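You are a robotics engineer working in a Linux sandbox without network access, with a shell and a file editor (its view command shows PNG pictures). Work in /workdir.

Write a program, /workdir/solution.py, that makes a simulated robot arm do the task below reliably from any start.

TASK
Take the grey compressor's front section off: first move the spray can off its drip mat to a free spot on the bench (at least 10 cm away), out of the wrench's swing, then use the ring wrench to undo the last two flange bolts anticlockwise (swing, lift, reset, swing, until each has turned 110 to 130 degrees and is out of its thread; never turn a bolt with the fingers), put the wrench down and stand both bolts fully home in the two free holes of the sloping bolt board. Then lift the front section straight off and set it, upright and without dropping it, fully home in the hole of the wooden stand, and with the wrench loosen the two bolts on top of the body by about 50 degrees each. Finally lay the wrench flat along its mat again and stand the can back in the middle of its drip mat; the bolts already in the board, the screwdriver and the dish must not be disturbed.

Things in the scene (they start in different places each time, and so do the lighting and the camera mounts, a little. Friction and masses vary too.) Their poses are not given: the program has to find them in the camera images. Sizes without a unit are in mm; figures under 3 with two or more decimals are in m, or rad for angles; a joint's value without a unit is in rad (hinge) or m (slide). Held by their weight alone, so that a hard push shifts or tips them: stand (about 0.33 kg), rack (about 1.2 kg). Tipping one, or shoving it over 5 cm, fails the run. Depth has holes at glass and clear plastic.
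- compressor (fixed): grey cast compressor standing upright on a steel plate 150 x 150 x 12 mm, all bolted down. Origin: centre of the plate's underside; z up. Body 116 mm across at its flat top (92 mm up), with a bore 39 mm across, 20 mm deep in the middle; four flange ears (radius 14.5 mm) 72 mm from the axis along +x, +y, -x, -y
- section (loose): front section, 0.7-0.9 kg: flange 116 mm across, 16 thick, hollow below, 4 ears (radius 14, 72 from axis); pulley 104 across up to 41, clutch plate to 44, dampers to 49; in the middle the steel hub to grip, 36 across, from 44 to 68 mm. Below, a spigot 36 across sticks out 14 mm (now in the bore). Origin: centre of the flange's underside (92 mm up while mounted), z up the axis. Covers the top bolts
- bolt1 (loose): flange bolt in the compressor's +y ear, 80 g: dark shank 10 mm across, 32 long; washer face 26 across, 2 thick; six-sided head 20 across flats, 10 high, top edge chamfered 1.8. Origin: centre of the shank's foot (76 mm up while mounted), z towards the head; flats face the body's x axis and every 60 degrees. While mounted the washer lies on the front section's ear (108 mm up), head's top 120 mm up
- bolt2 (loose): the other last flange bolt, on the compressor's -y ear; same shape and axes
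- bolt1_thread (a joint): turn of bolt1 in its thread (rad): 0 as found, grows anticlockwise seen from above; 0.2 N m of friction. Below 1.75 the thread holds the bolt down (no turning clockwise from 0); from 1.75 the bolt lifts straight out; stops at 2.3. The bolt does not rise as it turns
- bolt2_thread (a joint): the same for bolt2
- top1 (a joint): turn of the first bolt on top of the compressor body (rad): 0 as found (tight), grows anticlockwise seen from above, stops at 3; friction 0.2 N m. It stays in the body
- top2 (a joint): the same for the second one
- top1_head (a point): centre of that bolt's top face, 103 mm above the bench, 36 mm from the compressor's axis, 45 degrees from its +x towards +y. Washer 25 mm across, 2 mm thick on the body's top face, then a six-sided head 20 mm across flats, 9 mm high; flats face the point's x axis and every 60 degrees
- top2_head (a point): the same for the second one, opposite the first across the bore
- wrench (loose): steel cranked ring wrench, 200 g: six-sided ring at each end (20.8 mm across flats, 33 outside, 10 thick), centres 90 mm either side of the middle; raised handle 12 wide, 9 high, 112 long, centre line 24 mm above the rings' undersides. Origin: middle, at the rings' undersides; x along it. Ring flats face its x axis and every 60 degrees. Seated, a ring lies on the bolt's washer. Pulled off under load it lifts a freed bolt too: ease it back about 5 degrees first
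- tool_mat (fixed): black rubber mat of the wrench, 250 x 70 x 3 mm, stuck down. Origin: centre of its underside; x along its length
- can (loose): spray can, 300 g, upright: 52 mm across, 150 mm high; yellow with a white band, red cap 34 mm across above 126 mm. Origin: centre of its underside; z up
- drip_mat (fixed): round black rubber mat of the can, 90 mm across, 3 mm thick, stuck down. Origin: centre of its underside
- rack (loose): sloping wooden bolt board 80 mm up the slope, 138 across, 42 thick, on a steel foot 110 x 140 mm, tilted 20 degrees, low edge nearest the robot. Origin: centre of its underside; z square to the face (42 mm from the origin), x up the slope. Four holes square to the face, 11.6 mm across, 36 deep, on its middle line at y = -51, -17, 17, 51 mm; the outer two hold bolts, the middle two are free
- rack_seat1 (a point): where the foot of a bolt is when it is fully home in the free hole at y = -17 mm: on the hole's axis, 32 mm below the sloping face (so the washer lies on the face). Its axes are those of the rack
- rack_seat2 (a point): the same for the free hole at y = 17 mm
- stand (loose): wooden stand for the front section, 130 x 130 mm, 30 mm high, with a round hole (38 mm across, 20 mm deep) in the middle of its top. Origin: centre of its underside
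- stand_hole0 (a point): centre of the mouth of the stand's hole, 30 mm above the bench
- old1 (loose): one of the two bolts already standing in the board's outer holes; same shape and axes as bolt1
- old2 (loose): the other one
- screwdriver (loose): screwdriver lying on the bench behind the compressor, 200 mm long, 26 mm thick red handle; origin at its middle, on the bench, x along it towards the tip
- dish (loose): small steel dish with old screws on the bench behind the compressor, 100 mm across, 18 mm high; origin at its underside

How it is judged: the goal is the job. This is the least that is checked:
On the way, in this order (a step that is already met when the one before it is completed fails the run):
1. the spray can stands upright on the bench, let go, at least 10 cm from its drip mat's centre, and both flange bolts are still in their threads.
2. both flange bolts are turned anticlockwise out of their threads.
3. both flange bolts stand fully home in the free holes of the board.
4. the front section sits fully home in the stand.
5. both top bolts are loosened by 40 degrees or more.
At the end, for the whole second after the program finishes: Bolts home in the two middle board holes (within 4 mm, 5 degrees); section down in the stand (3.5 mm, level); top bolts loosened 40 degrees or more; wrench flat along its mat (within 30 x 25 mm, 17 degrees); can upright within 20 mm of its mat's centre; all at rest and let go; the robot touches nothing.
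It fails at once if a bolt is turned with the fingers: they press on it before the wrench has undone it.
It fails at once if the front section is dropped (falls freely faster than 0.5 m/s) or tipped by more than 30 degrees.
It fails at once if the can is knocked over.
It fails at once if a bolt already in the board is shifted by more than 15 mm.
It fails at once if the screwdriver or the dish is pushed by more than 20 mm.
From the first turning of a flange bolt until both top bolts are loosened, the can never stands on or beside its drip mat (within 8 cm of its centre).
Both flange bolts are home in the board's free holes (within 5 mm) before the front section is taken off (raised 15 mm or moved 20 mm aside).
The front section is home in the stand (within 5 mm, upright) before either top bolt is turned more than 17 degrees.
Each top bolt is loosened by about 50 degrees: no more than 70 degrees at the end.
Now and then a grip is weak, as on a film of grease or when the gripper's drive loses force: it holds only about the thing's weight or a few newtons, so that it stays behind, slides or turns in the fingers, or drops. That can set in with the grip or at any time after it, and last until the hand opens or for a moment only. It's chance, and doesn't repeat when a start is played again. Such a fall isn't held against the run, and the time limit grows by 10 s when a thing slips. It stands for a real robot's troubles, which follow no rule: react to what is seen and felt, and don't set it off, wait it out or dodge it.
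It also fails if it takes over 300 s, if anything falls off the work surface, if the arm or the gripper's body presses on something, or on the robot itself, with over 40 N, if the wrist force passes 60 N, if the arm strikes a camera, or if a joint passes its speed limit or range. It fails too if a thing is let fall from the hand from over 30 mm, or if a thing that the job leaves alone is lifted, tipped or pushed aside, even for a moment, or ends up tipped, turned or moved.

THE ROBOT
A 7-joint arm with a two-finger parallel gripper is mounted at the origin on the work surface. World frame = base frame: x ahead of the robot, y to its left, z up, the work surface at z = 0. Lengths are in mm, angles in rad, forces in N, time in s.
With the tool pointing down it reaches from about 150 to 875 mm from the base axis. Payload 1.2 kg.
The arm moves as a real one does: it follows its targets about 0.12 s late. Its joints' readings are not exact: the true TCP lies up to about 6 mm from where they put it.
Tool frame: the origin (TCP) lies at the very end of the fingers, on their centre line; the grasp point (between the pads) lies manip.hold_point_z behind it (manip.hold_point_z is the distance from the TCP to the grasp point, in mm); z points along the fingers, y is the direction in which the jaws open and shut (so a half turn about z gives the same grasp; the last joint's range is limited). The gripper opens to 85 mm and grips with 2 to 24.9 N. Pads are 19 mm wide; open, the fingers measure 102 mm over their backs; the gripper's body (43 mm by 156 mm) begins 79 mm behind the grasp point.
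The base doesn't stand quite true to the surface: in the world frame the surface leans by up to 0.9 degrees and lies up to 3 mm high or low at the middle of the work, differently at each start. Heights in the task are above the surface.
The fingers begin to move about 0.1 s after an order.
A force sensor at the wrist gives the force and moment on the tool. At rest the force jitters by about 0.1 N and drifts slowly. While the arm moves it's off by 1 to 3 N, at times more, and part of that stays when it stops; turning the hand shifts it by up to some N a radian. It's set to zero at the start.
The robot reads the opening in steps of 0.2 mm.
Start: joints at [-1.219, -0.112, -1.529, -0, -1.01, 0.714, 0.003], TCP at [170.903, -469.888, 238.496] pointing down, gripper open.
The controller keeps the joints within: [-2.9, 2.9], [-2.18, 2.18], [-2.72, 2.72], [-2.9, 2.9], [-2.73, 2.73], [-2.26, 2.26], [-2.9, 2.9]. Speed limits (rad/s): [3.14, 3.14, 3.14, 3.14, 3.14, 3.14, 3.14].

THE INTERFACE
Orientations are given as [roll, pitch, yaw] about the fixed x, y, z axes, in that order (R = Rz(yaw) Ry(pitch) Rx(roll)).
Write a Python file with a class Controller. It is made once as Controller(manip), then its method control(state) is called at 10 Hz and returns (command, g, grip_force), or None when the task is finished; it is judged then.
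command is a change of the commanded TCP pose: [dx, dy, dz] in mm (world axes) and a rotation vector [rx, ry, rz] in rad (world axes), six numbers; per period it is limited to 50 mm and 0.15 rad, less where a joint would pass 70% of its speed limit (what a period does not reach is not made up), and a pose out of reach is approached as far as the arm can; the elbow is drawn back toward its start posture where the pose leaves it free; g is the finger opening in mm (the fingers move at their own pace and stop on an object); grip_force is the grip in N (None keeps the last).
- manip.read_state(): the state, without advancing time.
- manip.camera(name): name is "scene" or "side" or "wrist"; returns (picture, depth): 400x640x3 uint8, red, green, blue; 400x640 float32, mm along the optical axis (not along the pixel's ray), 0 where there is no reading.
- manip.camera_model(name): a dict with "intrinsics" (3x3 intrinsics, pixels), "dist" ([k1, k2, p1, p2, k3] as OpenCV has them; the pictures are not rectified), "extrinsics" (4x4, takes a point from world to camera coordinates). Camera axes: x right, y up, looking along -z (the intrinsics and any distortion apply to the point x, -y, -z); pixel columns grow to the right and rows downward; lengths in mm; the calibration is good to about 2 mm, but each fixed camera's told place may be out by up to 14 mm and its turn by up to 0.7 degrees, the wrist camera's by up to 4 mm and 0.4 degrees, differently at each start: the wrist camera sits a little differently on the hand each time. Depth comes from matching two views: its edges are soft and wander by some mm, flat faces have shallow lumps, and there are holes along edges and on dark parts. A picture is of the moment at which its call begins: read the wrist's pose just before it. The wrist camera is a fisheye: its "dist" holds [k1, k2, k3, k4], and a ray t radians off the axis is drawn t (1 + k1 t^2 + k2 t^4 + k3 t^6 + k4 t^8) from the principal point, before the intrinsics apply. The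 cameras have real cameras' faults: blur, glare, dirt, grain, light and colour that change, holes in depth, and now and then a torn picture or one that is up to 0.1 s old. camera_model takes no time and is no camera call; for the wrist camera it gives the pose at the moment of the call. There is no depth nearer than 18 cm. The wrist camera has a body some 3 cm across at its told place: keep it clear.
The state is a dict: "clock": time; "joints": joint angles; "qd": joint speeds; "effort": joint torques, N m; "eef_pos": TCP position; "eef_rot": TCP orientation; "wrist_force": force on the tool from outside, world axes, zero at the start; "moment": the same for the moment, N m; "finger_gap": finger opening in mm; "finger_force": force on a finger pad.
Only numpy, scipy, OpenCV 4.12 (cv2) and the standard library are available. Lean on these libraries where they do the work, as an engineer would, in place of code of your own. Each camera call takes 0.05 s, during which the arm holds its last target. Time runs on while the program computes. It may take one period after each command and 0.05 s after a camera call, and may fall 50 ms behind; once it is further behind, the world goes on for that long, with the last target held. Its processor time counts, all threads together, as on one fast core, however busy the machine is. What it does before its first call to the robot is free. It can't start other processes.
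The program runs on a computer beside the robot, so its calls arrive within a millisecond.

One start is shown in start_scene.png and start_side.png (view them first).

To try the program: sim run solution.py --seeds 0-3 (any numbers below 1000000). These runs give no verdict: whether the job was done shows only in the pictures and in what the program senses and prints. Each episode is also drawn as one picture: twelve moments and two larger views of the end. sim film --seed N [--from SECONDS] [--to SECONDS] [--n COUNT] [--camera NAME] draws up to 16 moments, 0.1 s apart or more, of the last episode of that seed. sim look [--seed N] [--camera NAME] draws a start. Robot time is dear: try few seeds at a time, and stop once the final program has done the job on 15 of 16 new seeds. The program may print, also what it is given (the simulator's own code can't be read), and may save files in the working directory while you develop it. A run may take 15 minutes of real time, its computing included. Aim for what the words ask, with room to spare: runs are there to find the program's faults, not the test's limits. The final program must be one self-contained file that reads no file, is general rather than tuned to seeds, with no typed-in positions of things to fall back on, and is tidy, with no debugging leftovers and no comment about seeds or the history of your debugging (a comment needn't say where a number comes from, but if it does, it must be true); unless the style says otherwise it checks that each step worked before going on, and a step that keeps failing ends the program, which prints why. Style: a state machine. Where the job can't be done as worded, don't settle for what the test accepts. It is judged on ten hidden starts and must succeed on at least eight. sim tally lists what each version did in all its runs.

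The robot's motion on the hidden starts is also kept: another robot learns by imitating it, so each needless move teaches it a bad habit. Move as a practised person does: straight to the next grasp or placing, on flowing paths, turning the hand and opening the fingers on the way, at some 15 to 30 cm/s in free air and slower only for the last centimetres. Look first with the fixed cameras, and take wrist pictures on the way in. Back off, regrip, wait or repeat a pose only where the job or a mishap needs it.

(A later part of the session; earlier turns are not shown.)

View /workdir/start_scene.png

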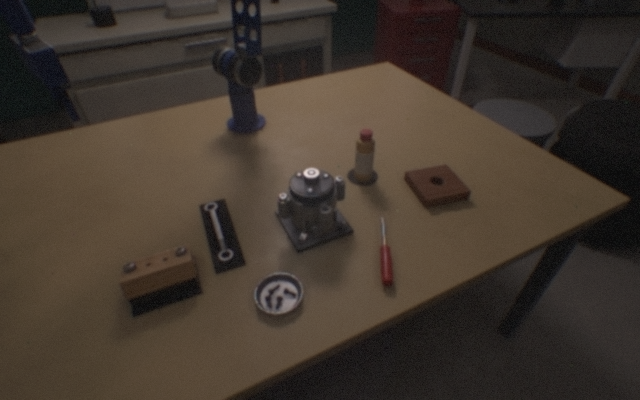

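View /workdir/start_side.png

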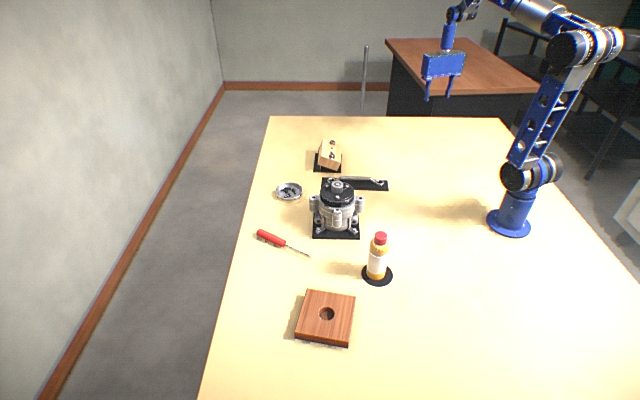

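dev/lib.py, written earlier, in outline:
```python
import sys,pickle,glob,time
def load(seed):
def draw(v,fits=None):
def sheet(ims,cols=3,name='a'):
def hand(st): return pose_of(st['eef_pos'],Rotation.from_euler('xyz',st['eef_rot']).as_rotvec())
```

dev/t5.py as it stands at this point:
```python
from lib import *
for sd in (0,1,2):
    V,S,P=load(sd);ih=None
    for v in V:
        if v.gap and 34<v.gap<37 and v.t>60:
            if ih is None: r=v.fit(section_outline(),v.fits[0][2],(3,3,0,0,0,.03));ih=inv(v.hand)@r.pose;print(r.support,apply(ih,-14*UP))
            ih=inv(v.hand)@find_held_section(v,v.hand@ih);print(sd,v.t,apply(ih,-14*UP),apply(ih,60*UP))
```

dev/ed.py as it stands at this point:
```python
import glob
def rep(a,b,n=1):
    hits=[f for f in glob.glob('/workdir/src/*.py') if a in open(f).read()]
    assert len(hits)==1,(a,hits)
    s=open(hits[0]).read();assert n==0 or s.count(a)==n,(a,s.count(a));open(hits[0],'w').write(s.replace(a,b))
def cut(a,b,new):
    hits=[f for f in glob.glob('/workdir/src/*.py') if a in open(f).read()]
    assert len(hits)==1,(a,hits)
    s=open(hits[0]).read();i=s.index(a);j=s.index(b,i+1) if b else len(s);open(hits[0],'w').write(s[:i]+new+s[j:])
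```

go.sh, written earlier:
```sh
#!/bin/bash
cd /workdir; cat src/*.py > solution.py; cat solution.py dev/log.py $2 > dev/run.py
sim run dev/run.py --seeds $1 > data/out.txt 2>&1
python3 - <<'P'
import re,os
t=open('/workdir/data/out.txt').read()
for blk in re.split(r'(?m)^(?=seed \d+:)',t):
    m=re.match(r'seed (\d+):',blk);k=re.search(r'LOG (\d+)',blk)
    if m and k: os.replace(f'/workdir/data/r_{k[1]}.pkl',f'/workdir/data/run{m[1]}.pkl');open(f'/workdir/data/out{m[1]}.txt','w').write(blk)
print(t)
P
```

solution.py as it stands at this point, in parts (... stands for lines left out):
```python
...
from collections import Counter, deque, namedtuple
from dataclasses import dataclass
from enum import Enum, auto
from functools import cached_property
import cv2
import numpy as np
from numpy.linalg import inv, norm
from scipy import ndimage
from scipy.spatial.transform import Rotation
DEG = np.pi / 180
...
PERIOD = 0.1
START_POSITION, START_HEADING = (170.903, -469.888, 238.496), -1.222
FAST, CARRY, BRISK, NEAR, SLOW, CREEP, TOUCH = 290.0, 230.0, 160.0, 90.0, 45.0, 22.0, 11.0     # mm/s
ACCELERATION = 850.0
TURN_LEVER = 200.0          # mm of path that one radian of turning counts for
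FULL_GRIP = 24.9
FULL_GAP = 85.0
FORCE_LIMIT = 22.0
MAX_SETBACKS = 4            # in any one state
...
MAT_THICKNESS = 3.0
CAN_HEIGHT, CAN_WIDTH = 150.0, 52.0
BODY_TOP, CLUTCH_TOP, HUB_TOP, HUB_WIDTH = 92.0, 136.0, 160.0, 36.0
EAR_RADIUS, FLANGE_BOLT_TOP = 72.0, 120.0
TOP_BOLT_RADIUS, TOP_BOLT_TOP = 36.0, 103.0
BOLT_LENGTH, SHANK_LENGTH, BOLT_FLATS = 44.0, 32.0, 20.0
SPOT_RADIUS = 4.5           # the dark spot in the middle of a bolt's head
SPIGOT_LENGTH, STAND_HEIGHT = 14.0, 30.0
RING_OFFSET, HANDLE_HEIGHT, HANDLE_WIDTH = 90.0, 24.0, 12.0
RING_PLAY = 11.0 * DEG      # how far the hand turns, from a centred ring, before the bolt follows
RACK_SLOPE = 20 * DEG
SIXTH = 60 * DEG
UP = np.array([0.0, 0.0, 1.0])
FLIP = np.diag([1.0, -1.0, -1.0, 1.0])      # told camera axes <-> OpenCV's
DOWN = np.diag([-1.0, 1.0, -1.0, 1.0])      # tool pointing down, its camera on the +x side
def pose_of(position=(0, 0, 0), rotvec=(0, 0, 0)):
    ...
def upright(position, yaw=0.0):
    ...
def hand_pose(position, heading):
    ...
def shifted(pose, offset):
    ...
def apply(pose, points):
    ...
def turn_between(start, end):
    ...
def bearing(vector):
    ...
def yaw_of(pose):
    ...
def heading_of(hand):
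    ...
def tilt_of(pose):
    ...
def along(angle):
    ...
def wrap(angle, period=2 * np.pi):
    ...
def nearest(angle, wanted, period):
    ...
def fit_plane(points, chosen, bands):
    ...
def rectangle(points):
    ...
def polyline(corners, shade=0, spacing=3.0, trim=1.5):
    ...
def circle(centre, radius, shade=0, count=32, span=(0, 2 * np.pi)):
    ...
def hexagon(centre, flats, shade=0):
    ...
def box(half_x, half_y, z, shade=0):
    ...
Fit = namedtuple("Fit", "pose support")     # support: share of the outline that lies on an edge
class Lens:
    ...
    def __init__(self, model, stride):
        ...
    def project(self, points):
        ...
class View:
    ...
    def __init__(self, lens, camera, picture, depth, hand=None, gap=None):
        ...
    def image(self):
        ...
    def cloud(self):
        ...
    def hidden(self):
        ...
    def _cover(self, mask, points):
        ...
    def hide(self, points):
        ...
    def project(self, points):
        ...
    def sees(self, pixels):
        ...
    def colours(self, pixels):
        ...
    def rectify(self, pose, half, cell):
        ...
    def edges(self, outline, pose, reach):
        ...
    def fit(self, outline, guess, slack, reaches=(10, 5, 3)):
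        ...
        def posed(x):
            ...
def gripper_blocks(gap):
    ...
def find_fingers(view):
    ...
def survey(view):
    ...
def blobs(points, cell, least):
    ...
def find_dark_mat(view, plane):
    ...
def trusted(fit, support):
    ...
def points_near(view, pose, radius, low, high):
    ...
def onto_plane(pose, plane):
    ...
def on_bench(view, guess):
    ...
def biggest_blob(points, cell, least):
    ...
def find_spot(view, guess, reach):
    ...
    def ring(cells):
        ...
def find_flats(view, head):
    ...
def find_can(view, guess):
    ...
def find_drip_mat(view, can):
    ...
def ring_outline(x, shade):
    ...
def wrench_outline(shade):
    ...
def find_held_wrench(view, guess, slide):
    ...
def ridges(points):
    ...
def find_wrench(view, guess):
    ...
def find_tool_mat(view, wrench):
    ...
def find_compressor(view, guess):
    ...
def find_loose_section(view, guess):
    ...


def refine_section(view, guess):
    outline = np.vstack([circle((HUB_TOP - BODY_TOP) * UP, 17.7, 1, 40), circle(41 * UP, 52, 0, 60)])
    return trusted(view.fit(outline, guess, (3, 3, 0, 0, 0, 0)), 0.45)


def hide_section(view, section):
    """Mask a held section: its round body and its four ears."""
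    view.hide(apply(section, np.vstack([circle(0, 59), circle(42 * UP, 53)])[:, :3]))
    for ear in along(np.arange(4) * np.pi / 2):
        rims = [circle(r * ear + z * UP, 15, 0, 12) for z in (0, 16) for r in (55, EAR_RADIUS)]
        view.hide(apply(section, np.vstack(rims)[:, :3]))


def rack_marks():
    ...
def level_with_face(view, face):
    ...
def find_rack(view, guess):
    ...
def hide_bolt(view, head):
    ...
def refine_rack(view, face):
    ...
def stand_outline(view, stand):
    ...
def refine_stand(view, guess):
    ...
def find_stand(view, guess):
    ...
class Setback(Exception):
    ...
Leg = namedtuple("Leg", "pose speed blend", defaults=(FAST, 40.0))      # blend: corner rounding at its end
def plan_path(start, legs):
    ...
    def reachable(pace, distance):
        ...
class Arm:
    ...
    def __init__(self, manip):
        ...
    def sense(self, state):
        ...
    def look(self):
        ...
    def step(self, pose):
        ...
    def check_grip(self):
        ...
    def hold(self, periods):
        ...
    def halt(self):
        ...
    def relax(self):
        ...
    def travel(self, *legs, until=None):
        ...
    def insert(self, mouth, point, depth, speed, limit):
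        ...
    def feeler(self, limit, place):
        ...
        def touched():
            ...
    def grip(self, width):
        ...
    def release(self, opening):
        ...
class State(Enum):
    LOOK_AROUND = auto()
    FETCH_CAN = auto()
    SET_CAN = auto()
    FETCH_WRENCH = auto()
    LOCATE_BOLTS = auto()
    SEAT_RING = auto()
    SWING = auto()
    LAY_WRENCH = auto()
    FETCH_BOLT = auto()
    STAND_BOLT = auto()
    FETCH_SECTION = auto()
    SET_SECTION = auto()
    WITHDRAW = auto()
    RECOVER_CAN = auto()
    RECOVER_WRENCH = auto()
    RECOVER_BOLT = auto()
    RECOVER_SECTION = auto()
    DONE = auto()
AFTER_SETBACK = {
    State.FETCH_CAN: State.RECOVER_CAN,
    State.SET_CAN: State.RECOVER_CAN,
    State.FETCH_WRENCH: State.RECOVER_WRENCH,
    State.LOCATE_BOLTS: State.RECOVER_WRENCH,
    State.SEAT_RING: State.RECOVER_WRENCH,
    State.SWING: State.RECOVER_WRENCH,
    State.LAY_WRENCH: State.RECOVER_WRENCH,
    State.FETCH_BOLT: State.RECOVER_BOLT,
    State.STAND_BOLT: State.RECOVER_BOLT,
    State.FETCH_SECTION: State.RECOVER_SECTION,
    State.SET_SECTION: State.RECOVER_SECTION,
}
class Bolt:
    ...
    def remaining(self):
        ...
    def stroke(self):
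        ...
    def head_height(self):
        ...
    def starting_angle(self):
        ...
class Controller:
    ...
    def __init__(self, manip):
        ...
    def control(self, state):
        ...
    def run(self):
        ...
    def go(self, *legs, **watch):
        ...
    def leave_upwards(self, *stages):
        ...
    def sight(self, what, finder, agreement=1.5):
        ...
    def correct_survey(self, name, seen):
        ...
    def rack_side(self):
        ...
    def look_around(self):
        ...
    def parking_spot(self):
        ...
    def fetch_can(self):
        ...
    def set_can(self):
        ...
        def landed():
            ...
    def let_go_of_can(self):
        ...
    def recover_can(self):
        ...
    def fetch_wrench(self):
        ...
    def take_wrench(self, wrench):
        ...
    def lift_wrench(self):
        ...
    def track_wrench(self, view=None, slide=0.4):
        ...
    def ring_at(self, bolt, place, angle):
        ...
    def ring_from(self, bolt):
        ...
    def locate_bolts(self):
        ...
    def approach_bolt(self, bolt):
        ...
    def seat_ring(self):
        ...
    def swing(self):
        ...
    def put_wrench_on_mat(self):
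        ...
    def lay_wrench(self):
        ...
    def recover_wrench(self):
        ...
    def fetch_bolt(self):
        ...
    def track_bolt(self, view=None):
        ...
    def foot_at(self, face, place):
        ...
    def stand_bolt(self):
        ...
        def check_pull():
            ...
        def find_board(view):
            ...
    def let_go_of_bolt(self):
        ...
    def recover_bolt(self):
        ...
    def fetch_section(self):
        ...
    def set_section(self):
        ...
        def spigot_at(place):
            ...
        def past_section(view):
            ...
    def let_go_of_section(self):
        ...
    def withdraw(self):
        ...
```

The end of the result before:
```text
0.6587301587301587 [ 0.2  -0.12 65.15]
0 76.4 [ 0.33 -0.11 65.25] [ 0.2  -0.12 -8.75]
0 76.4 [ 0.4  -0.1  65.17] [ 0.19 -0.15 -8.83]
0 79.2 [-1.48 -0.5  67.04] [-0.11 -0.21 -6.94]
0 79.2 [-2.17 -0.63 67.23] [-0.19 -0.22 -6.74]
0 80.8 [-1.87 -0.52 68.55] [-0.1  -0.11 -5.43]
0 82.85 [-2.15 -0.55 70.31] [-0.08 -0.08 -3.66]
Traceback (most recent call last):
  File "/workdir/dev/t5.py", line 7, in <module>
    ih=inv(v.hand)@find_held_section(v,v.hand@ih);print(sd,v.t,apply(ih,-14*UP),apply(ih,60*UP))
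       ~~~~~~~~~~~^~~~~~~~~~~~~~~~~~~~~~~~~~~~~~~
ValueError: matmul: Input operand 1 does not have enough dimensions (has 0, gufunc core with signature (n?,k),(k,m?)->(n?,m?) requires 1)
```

```bash
cd /workdir; cat > dev/t5.py <<'E'
from lib import *
ims=[]
for sd in (0,1,2):
    V,S,P=load(sd);ih=None
    for v in V:
        if v.gap and 34<v.gap<37 and v.t>60 and v.t<87:
            if ih is None: r=v.fit(section_outline(),v.fits[0][2],(3,3,0,0,0,.03));ih=inv(v.hand)@r.pose
            r=v.fit(section_outline(),v.hand@ih,(0.4, 0.1, 4, 0.002, 0.03, 0.02));ih=inv(v.hand)@r.pose;print(sd,v.t,'%.2f'%r.support,apply(ih,-14*UP),apply(ih,60*UP))
            ims.append(cv2.resize(draw(v,[(section_outline(),0,r.pose,0)])[30:380,160:530],None,fx=1.7,fy=1.7))
sheet([ims[i] for i in (0,4,6,9,13,-1)])
E
python3 dev/t5.py
```

View /workdir/pics/a.png

```text
0 76.4 0.64 [ 0.33 -0.11 65.25] [ 0.2  -0.12 -8.75]
0 76.4 0.71 [ 0.4  -0.1  65.17] [ 0.19 -0.15 -8.83]
0 79.2 0.56 [-1.26 -0.44 66.74] [-0.21 -0.21 -7.25]
0 79.2 0.65 [-2.05 -0.6  67.05] [-0.31 -0.21 -6.93]
0 80.8 0.68 [-1.85 -0.51 68.53] [-0.12 -0.09 -5.44]
0 82.85 0.63 [-2.15 -0.54 70.3 ] [-0.08 -0.06 -3.67]
0 84.2 0.37 [-2.99 -0.71 69.66] [-0.2  -0.07 -4.28]
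0 85.35 0.54 [-4.35 -0.96 70.76] [ 0.31  0.05 -3.09]
0 86.9 0.48 [-6.18 -1.35 71.04] [ 0.86  0.12 -2.61]
1 73.3667 0.81 [ 0.27 -0.1  65.71] [ 0.13 -0.09 -8.29]
1 73.3667 0.81 [ 0.27 -0.11 65.83] [ 0.13 -0.08 -8.17]
1 76.1667 0.82 [ 0.28 -0.07 66.03] [ 0.25 -0.05 -7.97]
1 76.1667 0.82 [ 0.17 -0.03 65.99] [ 0.21 -0.03 -8.01]
1 77.7667 0.78 [ 0.38 -0.08 66.29] [ 0.38 -0.05 -7.71]
2 71.4833 0.75 [ 0.31 -0.02 65.18] [ 0.03 -0.   -8.81]
2 71.4833 0.75 [ 0.38 -0.05 65.22] [ 0.03  0.02 -8.78]
2 74.1833 0.75 [ 0.59 -0.03 65.29] [ 0.08  0.04 -8.71]
2 74.1833 0.71 [ 0.48 -0.03 65.35] [ 0.07  0.09 -8.65]
2 75.7833 0.78 [ 0.46 -0.07 65.74] [ 0.27  0.09 -8.26]
```

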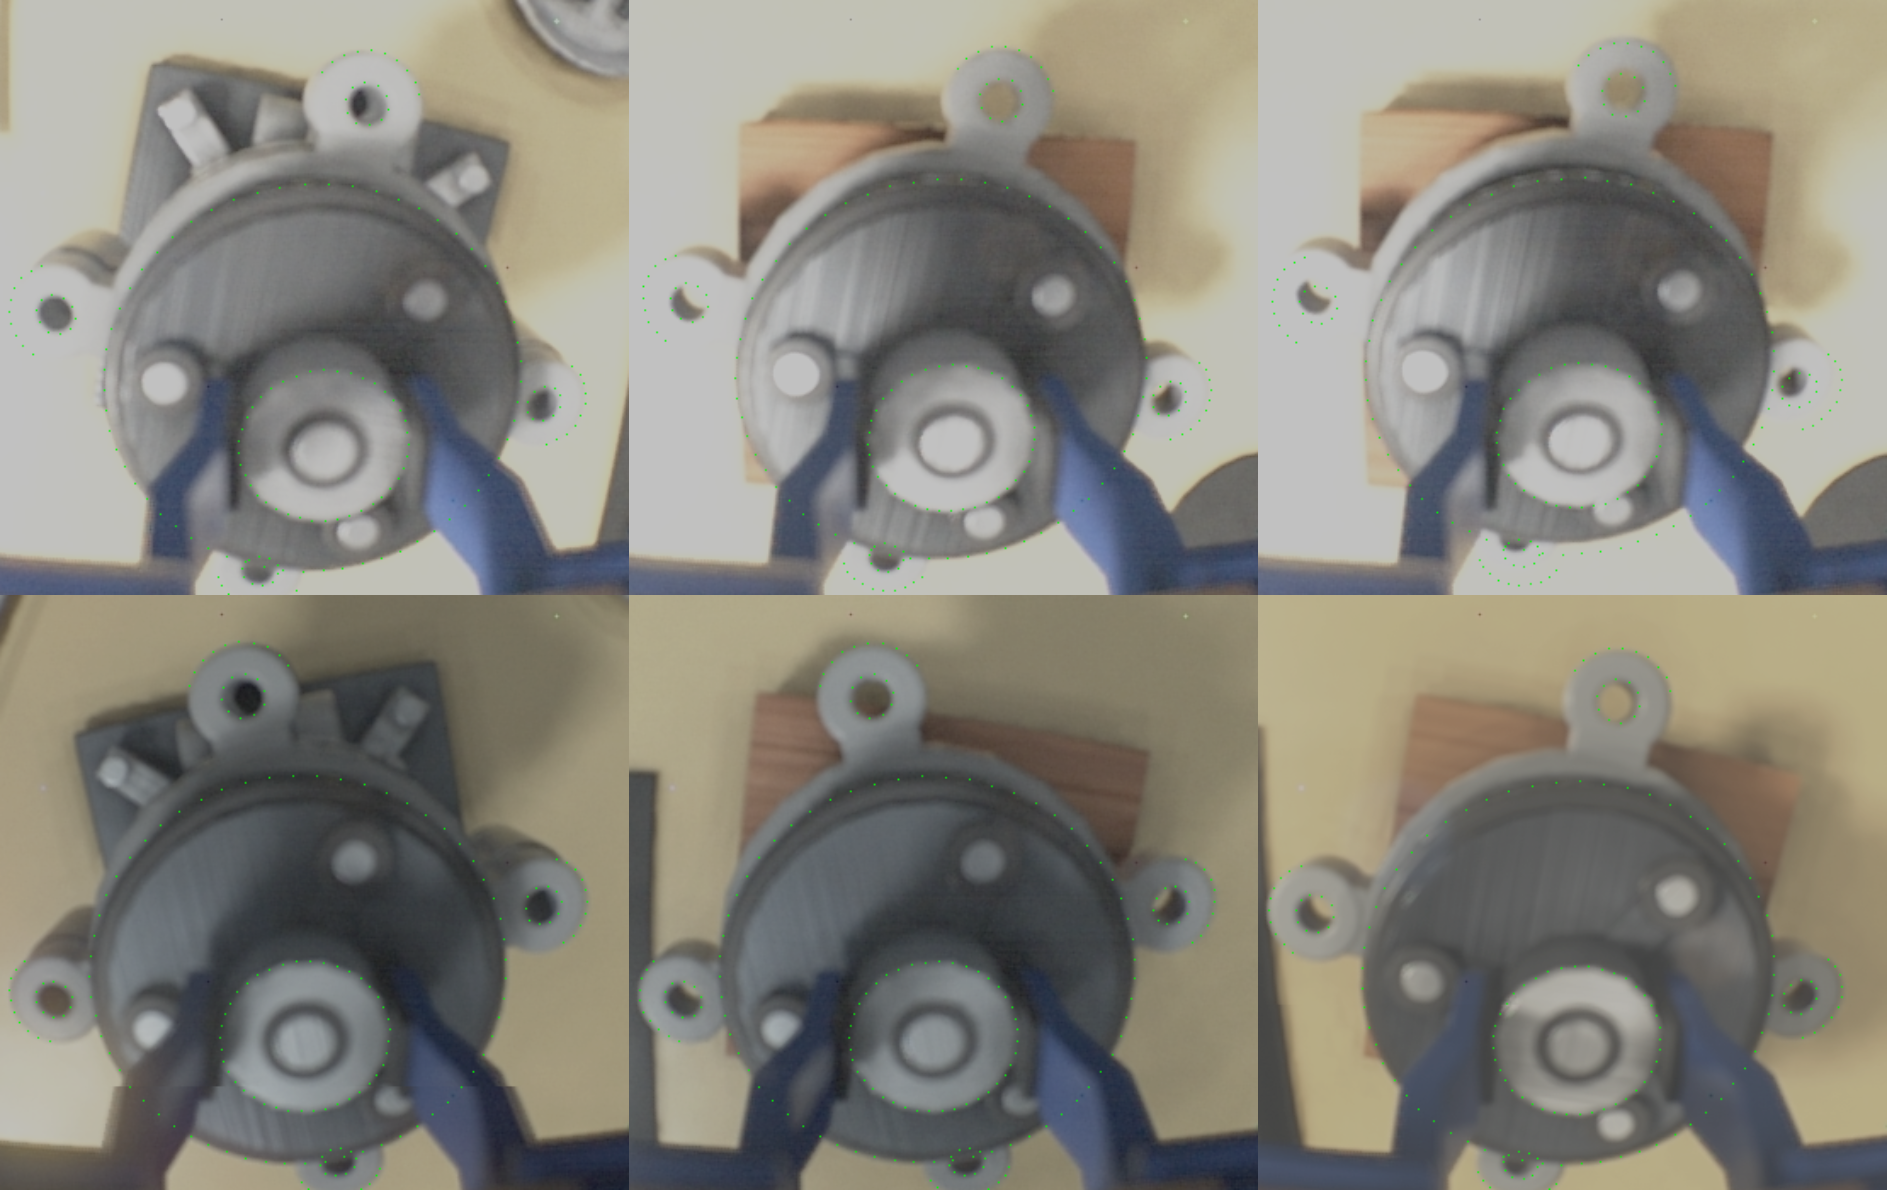

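```bash
cd /workdir; PYTHONPATH=dev python3 - <<'E'
from ed import *
cut("def section_outline","def hide_section",'''def section_outline(view, section):
    """The hub's top, the ears with their holes, and the pulley's rim where its side is out of sight."""
    parts = [circle((HUB_TOP - BODY_TOP) * UP, 17.7, 1, 40)]
    for angle in np.arange(4) * np.pi / 2:
        ear = EAR_RADIUS * along(angle) + 16 * UP
        parts += [circle(ear, 14, 0, 12, (angle - 1.5, angle + 1.5)), circle(ear, 5.7, 0, 10)]
    pulley = circle(41 * UP, 52, 0, 60)
    eye = apply(inv(section), view.camera[:3, 3])
    return np.vstack([*parts, pulley[pulley[:, :2] @ eye[:2] < 52 ** 2]])


def refine_section(view, guess):
    return trusted(view.fit(section_outline(view, guess), guess, (3, 3, 0, 0, 0, 0.03)), 0.4)


def find_held_section(view, in_hand):
    """The section's pose in the tool frame; it can slide down between the pads and swing about them."""
    pads = pose_of(-7 * UP)
    outline, frame = section_outline(view, view.hand @ in_hand), inv(pads) @ in_hand
    outline[:, :6] = np.c_[apply(frame, outline[:, :3]), outline[:, 3:6] @ frame[:3, :3].T]
    fits = [view.fit(outline, view.hand @ pads @ pose_of(slid * UP), (0.4, 0.1, 4, 0, 0.04, 0.02), (10, 6, 4, 3))
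            for slid in (0, 7)]
    found = trusted(max(fits, key=lambda fit: fit.support), 0.4)
    return None if found is None else inv(view.hand) @ found @ frame


''')
rep("""        section = find_held_section(view, view.hand @ self.in_hand)
        if section is not None:
            self.in_hand = inv(view.hand) @ section
""","""        section = find_held_section(view, self.in_hand)
        self.in_hand = self.in_hand if section is None else section
""")
E
time dev/go.sh 6-13 | grep -v -E '   ring|   head|hover|drift|   held|LOG|drawn'
```

```text
seed 6: ran (104.5 s, 0.95 s of it while the program computed)
  peaks (forces smoothed over 0.04 s; joint_speed as a share of its limit): {'wrist_N': 7.7, 'joint_speed': 0.48}
  printed:
      11.4 wrench on mat [ 6.77 -6.99  0.  ] 2.92000446582215
      15.4 comp [581.99  -1.54   5.62] -3.172053761065989 [-9.41  4.63 -0.96]
      16.4 spot [0.15 0.34] flats 2.888988920764675
      18.6 seat [  0.98  -0.78 -11.62] [ 0.93 -0.94]
      20.4 swung 60.4 10.0 0.19
      24.3 seat [ -0.25   0.41 -11.12] [-0.12  0.47]
      26.1 swung 120.1 9.6 0.18
      29.7 spot [-1.34  0.18] flats -3.6090273911276203
      32.2 seat [  0.33  -0.47 -12.52] [0.32 0.04]
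      34.0 swung 60.4 12.4 0.19
      37.6 seat [ -0.02  -0.59 -12.11] [-0.19 -0.48]
      39.4 swung 120.5 11.7 0.19
      42.4 wrench down True [0.47 0.2  0.22]
      45.4 bolt [0.55 0.28] turned 123.52043610018876
      46.6 STAND_BOLT: the grip has gone weak
      47.8 bolt [0.77 0.16] turned 126.49224141982715
      52.2 rack [ 575.69 -364.14   66.2 ] -0.22480552940063328 [-7.82  3.26 59.62]
      55.2 insert [  0.39  -0.56 -31.07]
      57.7 bolt [-0.27  0.56] turned 117.52642436276238
      60.9 STAND_BOLT: the grip has gone weak
      62.0 rack [ 576.53 -364.9    66.79] -0.22457345295846928 [-6.98  2.51 60.22]
      64.9 insert [  0.38  -0.23 -31.73]
      69.2 section [ 0.14 -0.02 51.15]
      72.0 stand [565.61 358.3    7.41] [ 4.87 -3.21  0.83]
      75.2 home? [-0.32  0.27 28.33] 0.36586417346439826
      77.3 wrench on mat [0.03 0.71 0.09] 0.5152002041953798
      81.3 spot [-0.53  0.51] flats 1.1610681220470145
      83.5 seat [ -0.39  -0.58 -12.09] [-0.29 -0.42]
      85.1 swung 50.7 11.5 0.2
      87.0 spot [-0.36  0.13] flats 5.019971011767472
      89.2 seat [  0.19  -0.88 -11.74] [ 0.34 -0.8 ]
      90.8 swung 50.8 9.9 0.16
      94.2 wrench down True [0.06 0.37 0.2 ]
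     103.1 can [-1.12  1.29  0.03]
     103.1 Job done.
seed 7: ran (130.27 s, 1.37 s of it while the program computed)
  peaks (forces smoothed over 0.04 s; joint_speed as a share of its limit): {'wrist_N': 8.46, 'joint_speed': 0.63}
  printed:
      13.2 wrench on mat [ 6.79 -0.1   0.  ] 1.3046428424522216
      17.1 comp [584.07  20.42   4.89] -7.005662877356885 [-15.58   1.42   3.92]
      19.0 spot [-1.49  0.73] flats 0.02764034467180485
      21.6 seat [  0.48  -0.53 -12.49] [-0.02 -0.52]
      23.3 swung 60.5 6.6 0.2
      26.8 seat [  0.4   -0.33 -12.77] [ 0.02 -0.74]
      28.6 swung 120.5 6.4 0.23
      30.9 spot [-0.02  0.19] flats -0.19377052538884038
      33.0 seat [ 0.98 -0.13 -6.38] [ 0.43 -0.84]
      34.4 seat [ 0.23 -0.63 -4.51] [-0.4  -0.34]
      36.3 seat [ -1.59  -0.17 -10.02] [-0.32  0.28]
      38.1 swung 60.3 5.3 0.2
      41.4 seat [ 0.34 -0.05 -6.21] [-0.15 -0.71]
      42.9 SEAT_RING: the wrench has shifted in the fingers
      46.0 wrench down True [-0.28  0.27  1.37]
      47.5 found [ 494.59 -204.86    4.02] 1.013764940958174
      51.2 spot [ 0.36 -0.13] flats -2.0335299962210582
      53.9 seat [  1.31   0.15 -12.11] [-0.01 -0.06]
      55.6 swung 119.9 10.2 0.09
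      55.6 SWING: the wrench swung without turning the bolt
      58.6 spot [0.01 1.3 ] flats -2.55349532914396
      61.0 seat [  0.73   0.21 -12.49] [-0.22  0.12]
      62.8 swung 120.4 10.5 0.21
      66.0 wrench down True [ 0.66 -0.11  0.37]
      69.0 bolt [0.29 0.36] turned 133.3833317273985
      70.3 STAND_BOLT: the grip has gone weak
      71.5 bolt [0.3  0.21] turned 137.6645166081766
      75.2 rack [ 561.31 -361.89   61.39] -8.553523845179082 [-5.96  6.29 60.42]
      78.2 insert [  0.2   -0.78 -31.22]
      81.1 bolt [ 1.11 -0.4 ] turned 115.5636256821313
      85.9 rack [ 561.77 -362.64   61.97] -8.60735592691324 [-5.5   5.54 61.  ]
      88.7 insert [  0.86  -0.87 -31.06]
      93.1 section [ 0.31 -0.19 51.15]
      95.8 stand [598.62 369.45   9.61] [ -6.39 -12.14   8.64]
      99.3 home? [-0.09 -0.81 27.93] 0.3420829973238686
     102.8 wrench on mat [0.73 0.27 0.05] 0.49221638363248066
     107.1 spot [-1.86  0.55] flats 0.8669828704495077
     109.6 seat [  1.06  -0.64 -11.36] [ 0.71 -0.32]
     111.2 swung 50.7 8.3 0.21
     113.0 spot [-0.5  -0.23] flats -2.4243392281094893
     115.3 seat [-0.02 -0.19 -8.14] [ 0.26 -0.49]
     116.8 swung 49.8 4.8 0.19
     119.7 wrench down True [-0.82  1.24  0.87]
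     128.9 can [-1.16  2.45 -0.05]
     128.9 Job done.
seed 8: ran (101.92 s, 0.38 s of it while the program computed)
  peaks (forces smoothed over 0.04 s; joint_speed as a share of its limit): {'wrist_N': 8.79, 'joint_speed': 0.48}
  printed:
      10.8 wrench on mat [-4.95  7.33  0.  ] -1.18224019459522
      14.8 comp [575.29  23.86   1.6 ] 7.185477476045735 [-17.85   7.58   1.4 ]
      15.9 spot [ 0.48 -0.44] flats -1.0322918672047279
      18.4 seat [  1.11  -0.23 -11.74] [ 0.98 -0.19]
      20.2 swung 60.3 9.8 0.21
      24.0 seat [ -0.23   0.22 -11.85] [-0.24  0.31]
      25.7 swung 120.0 10.2 0.19
      29.4 spot [-1.7   0.41] flats -1.6737828693939834
      31.9 seat [  0.88  -0.72 -11.99] [ 1.01 -0.13]
      33.7 swung 60.9 11.0 0.15
      37.1 seat [-0.89  0.76 -7.03] [-0.75  0.79]
      38.8 swung 120.3 8.7 0.13
      41.8 wrench down True [0.35 0.21 0.3 ]
      44.8 bolt [ 1.43 -0.32] turned 117.53100091459659
      48.3 rack [558.53 365.5   62.6 ] -3.756696330949948 [-18.88  -3.27  62.4 ]
      51.1 insert [  0.16   0.16 -31.66]
      54.0 bolt [-0.33  0.61] turned 132.45885412046565
      58.6 rack [558.3  365.63  62.29] -3.703688869258121 [-19.1   -3.15  62.08]
      61.3 insert [  0.34   0.22 -32.52]
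      65.6 section [ 0.02 -0.33 51.15]
      68.5 stand [ 599.23 -363.69    1.62] [-0.13  3.81  1.42]
      71.5 home? [-0.3  -0.56 31.18] 0.14298063150038903
      75.1 wrench on mat [-0.38  0.51  1.47] 0.684596151833147
      78.7 spot [-1.02  0.62] flats -1.419500242598512
      81.1 seat [ -0.11  -0.72 -10.29] [-0.02 -0.49]
      82.6 swung 50.7 10.2 0.2
      84.9 spot [-0.63  0.38] flats -0.8390731704480663
      87.3 seat [ -0.04  -0.78 -10.62] [ 0.03 -0.38]
      88.9 swung 50.7 9.9 0.24
      91.8 wrench down True [-0.14  0.05  1.64]
     100.5 can [ 0.41 -0.26  0.06]
     100.5 Job done.
seed 9: ran (102.17 s, 1.12 s of it while the program computed)
  peaks (forces smoothed over 0.04 s; joint_speed as a share of its limit): {'wrist_N': 9.3, 'joint_speed': 0.48}
  printed:
      12.5 wrench on mat [1.31 4.74 0.  ] 3.8853502331488396
      16.3 comp [592.25  -3.88   2.25] 7.022499053779786 [-11.22   4.86  -1.43]
      18.0 spot [-1.46  0.08] flats -1.0007400857489894
      20.7 seat [  0.4    0.19 -11.64] [0.19 0.16]
      22.4 swung 60.6 10.8 0.21
      26.3 seat [  0.17  -0.32 -11.94] [ 0.06 -0.31]
      28.1 swung 120.6 10.8 0.21
      30.4 spot [-0.13 -0.06] flats 2.3306912937746667
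      32.7 seat [  1.29  -0.49 -10.29] [ 1.11 -0.77]
      34.4 swung 60.1 8.6 0.18
      38.1 seat [ -0.44   0.49 -10.61] [-0.42  0.4 ]
      39.9 swung 120.1 9.4 0.25
      43.2 wrench down True [ 0.78 -0.41  0.26]
      46.2 bolt [-0.14  0.9 ] turned 121.36500574394766
      50.7 rack [561.07 365.81  61.55] 8.422589939704483 [-20.2   -0.24  57.88]
      53.5 insert [  0.11   0.07 -31.95]
      56.0 bolt [0.64 1.38] turned 120.83664320564942
      59.8 rack [560.72 365.9   61.2 ] 8.379705502609582 [-20.55  -0.16  57.52]
      62.6 insert [  0.07   0.02 -31.12]
      67.0 section [ 0.27 -0.1  51.17]
      69.7 stand [ 577.44 -349.11    3.46] [ 3.69  0.13 -0.21]
      73.1 home? [-0.25 -0.51 30.1 ] 0.1180710650532685
      75.1 wrench on mat [1.03 0.2  0.14] 0.3366738993890603
      79.2 spot [-1.06 -0.06] flats 1.1780631285436913
      81.2 seat [-0.42  0.77 -7.59] [0.   0.19]
      82.8 swung 50.6 8.8 0.22
      85.0 spot [-0.84  0.02] flats 4.654785585704449
      87.5 seat [  0.19   0.12 -11.44] [ 0.19 -0.21]
      89.0 swung 50.7 9.8 0.25
      92.0 wrench down True [ 0.11 -0.23  0.27]
     100.8 can [-1.53  3.05  0.07]
     100.8 Job done.
seed 10: ran (118.24 s, 0.34 s of it while the program computed)
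  peaks (forces smoothed over 0.04 s; joint_speed as a share of its limit): {'wrist_N': 9.19, 'joint_speed': 0.49}
  printed:
      11.2 wrench on mat [ 4.92 -2.59  0.  ] -0.4775319407909659
      15.1 comp [594.26  -7.04   3.16] -8.888817420995341 [-10.54   4.14   0.31]
      17.0 spot [-1.24  0.  ] flats 0.8606141179356307
      19.3 seat [  0.25  -0.   -11.44] [ 0.18 -0.17]
      21.0 swung 60.4 10.5 0.18
      25.0 seat [ 0.04 -0.17 -9.88] [ 0.08 -0.13]
      26.8 swung 120.5 8.2 0.2
      29.1 spot [ 0.17 -0.16] flats -0.3193066667362587
      31.8 SEAT_RING: the wrench has shifted in the fingers
      35.0 wrench down True [1.3  1.66 2.52]
      36.5 found [ 506.74 -212.18    5.86] 0.5592431961199343
      40.1 spot [ 0.08 -0.31] flats -0.7890889220783696
      42.3 seat [  0.91  -0.39 -10.43] [ 0.93 -0.41]
      44.0 swung 60.2 8.5 0.22
      47.5 seat [ -0.57   0.11 -10.64] [-0.42 -0.06]
      49.3 swung 120.4 9.0 0.16
      52.5 wrench down True [0.86 1.3  0.27]
      55.4 bolt [0.29 1.11] turned 114.62268529063131
      56.9 STAND_BOLT: the grip has gone weak
      58.1 bolt [0.03 1.18] turned 115.72808615602813
      59.4 STAND_BOLT: the grip has gone weak
      60.6 bolt [0.1  1.37] turned 113.52988675538582
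      64.2 rack [ 562.26 -351.54   63.68] 7.579161120524038 [-2.45 -1.97 60.84]
      67.3 insert [  0.16  -0.07 -32.17]
      70.2 bolt [ 0.72 -0.45] turned 126.86068332672328
      74.8 rack [ 562.74 -352.09   64.21] 7.513144621512219 [-1.96 -2.53 61.36]
      77.4 insert [  0.09  -0.16 -31.76]
      81.7 section [ 0.16 -0.14 51.14]
      84.5 stand [568.52 369.64   6.42] [-2.72 -7.03  3.58]
      87.7 home? [ 0.03 -0.56 29.4 ] 0.11478632879310934
      91.3 wrench on mat [0.47 1.72 0.04] 0.49357692151887606
      95.5 spot [-0.78 -0.07] flats -4.6967620930205145
      98.1 seat [  0.05  -0.13 -10.87] [ 0.17 -0.08]
      99.6 swung 50.7 10.4 0.19
     101.5 spot [-0.06 -0.54] flats 0.22032448304306707
     103.9 seat [  0.36  -0.13 -10.2 ] [ 0.45 -0.26]
     105.5 swung 50.3 8.6 0.21
     108.4 wrench down True [ 0.09 -0.46  0.32]
     116.8 can [1.7  0.92 0.66]
     116.8 Job done.
seed 11: ran (107.19 s, 1.04 s of it while the program computed)
  peaks (forces smoothed over 0.04 s; joint_speed as a share of its limit): {'wrist_N': 8.25, 'joint_speed': 0.48}
  printed:
      12.3 wrench on mat [-5.56 -2.79  0.  ] 3.8578220051431553
      16.2 comp [569.6    4.72   0.76] -11.795342726094978 [-3.92  2.13  0.05]
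      18.2 spot [-1.62  0.02] flats 1.4169835724296973
      20.6 seat [  1.07  -0.03 -12.98] [1.26 0.49]
      22.3 swung 60.7 12.7 0.22
      26.4 seat [ -0.12  -0.05 -12.75] [0.14 0.43]
      28.2 swung 120.7 12.6 0.19
      30.5 spot [-0.24  0.39] flats -2.770087676371552
      32.9 seat [  0.85  -0.53 -11.3 ] [ 0.94 -0.49]
      34.6 swung 60.6 11.0 0.15
      38.0 seat [ 2.67  0.23 -1.47] [-0.7  -0.43]
      40.0 seat [  0.36  -0.09 -12.2 ] [0.45 0.06]
      41.8 swung 120.4 11.3 0.2
      44.9 wrench down True [0.54 0.04 0.33]
      48.0 bolt [-0.09  0.73] turned 118.47889431817387
      51.7 rack [ 587.29 -362.22   63.82] -0.46442906262517847 [-2.19  3.89 63.1 ]
      54.6 insert [  0.18  -0.36 -31.01]
      57.6 bolt [-0.38 -1.12] turned 120.87334762358292
      62.3 rack [ 587.73 -362.83   64.37] -0.3792039212293192 [-1.75  3.29 63.65]
      65.0 insert [  0.05  -0.37 -30.56]
      69.3 section [ 0.11  0.24 51.14]
      72.0 stand [587.8  364.25  -0.36] [ 5.83 -3.59 -1.08]
      75.6 home? [ 0.08  0.1  27.52] 0.11986057505347845
      79.1 wrench on mat [0.63 0.52 0.09] 0.7370240061300797
      83.9 spot [-1.15 -0.03] flats -0.02502985267781019
      86.2 seat [  0.2   -0.33 -12.36] [0.56 0.19]
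      87.8 swung 50.6 12.2 0.27
      89.6 spot [-0.65  0.22] flats 0.7563703231319463
      92.2 seat [  0.19  -0.74 -11.62] [ 0.36 -0.7 ]
      93.7 swung 50.4 11.2 0.22
      96.7 wrench down True [ 0.24 -0.33  0.14]
     105.8 can [-0.4   0.74 -0.2 ]
     105.8 Job done.
seed 12: ran (22.62 s, 0.62 s of it while the program computed)
  peaks (forces smoothed over 0.04 s; joint_speed as a share of its limit): {'wrist_N': 5.01, 'joint_speed': 0.65}
  printed:
      12.2 FETCH_WRENCH: cannot see the wrench
      14.1 RECOVER_WRENCH: cannot see the wrench
      15.9 RECOVER_WRENCH: cannot see the wrench
      17.7 RECOVER_WRENCH: cannot see the wrench
      19.5 RECOVER_WRENCH: cannot see the wrench
      21.3 RECOVER_WRENCH: cannot see the wrench
      21.3 Giving up: RECOVER_WRENCH keeps failing.
seed 13: ran (105.32 s, 0.47 s of it while the program computed)
  peaks (forces smoothed over 0.04 s; joint_speed as a share of its limit): {'wrist_N': 10.25, 'joint_speed': 0.46}
  printed:
      11.8 wrench on mat [-1.28  3.91  0.  ] -3.3597586916416233
      15.7 comp [591.76  18.29   1.52] -6.021910633391073 [-11.83   4.14   2.89]
      17.6 spot [-1.46  0.14] flats -2.2203334079060664
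      19.9 seat [  0.35   0.45 -11.19] [0.39 0.2 ]
      21.6 swung 60.4 10.7 0.2
      25.4 seat [ -0.56  -0.35 -10.99] [-0.52 -0.64]
      27.2 swung 120.5 10.7 0.22
      29.4 spot [ 0.41 -0.  ] flats 3.369920418699403
      31.6 seat [  0.66  -0.03 -10.42] [ 0.28 -0.16]
      33.3 swung 59.9 9.4 0.21
      36.8 seat [ -0.07  -0.65 -10.45] [-0.27 -1.11]
      38.6 swung 119.9 9.5 0.2
      41.7 wrench down True [-0.58 -0.26  0.58]
      44.5 bolt [0.58 1.26] turned 118.22348877834932
      45.9 STAND_BOLT: the grip has gone weak
      47.1 bolt [0.51 1.27] turned 117.16056054916436
      48.3 STAND_BOLT: the grip has gone weak
      49.5 bolt [0.54 0.68] turned 118.74269479355601
      53.9 rack [568.58 355.36  64.68] 0.6737672692391325 [-15.   -13.54  66.05]
      56.7 insert [  0.4    0.15 -32.23]
      59.0 bolt [1.18 0.53] turned 120.38575162187453
      62.8 rack [568.52 355.45  64.41] 0.7047092170190244 [-15.05 -13.45  65.78]
      65.7 insert [  0.15   0.08 -31.8 ]
      69.9 section [ 0.28 -0.09 51.16]
      72.7 stand [ 576.13 -350.96   -0.08] [5.35 2.76 1.29]
      76.0 home? [ 0.39  0.53 31.01] 0.15230134121630623
      78.0 wrench on mat [-0.19  0.44  1.21] 0.4991338142178207
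      82.4 spot [-1.01  0.13] flats -5.619958937562331
      84.9 seat [  0.31  -0.21 -10.6 ] [ 0.11 -0.11]
      86.4 swung 50.8 9.6 0.15
      88.3 spot [-0.14 -0.44] flats 3.3432282861023235
      90.7 seat [ 0.66  0.04 -9.32] [ 0.35 -0.09]
      92.3 swung 50.0 8.7 0.19
      95.2 wrench down True [-0.39 -0.47  1.55]
     103.9 can [ 0.6   1.27 -0.15]
     103.9 Job done.
8 run


real	9m7.193s
user	0m0.115s
sys	0m0.052s
```

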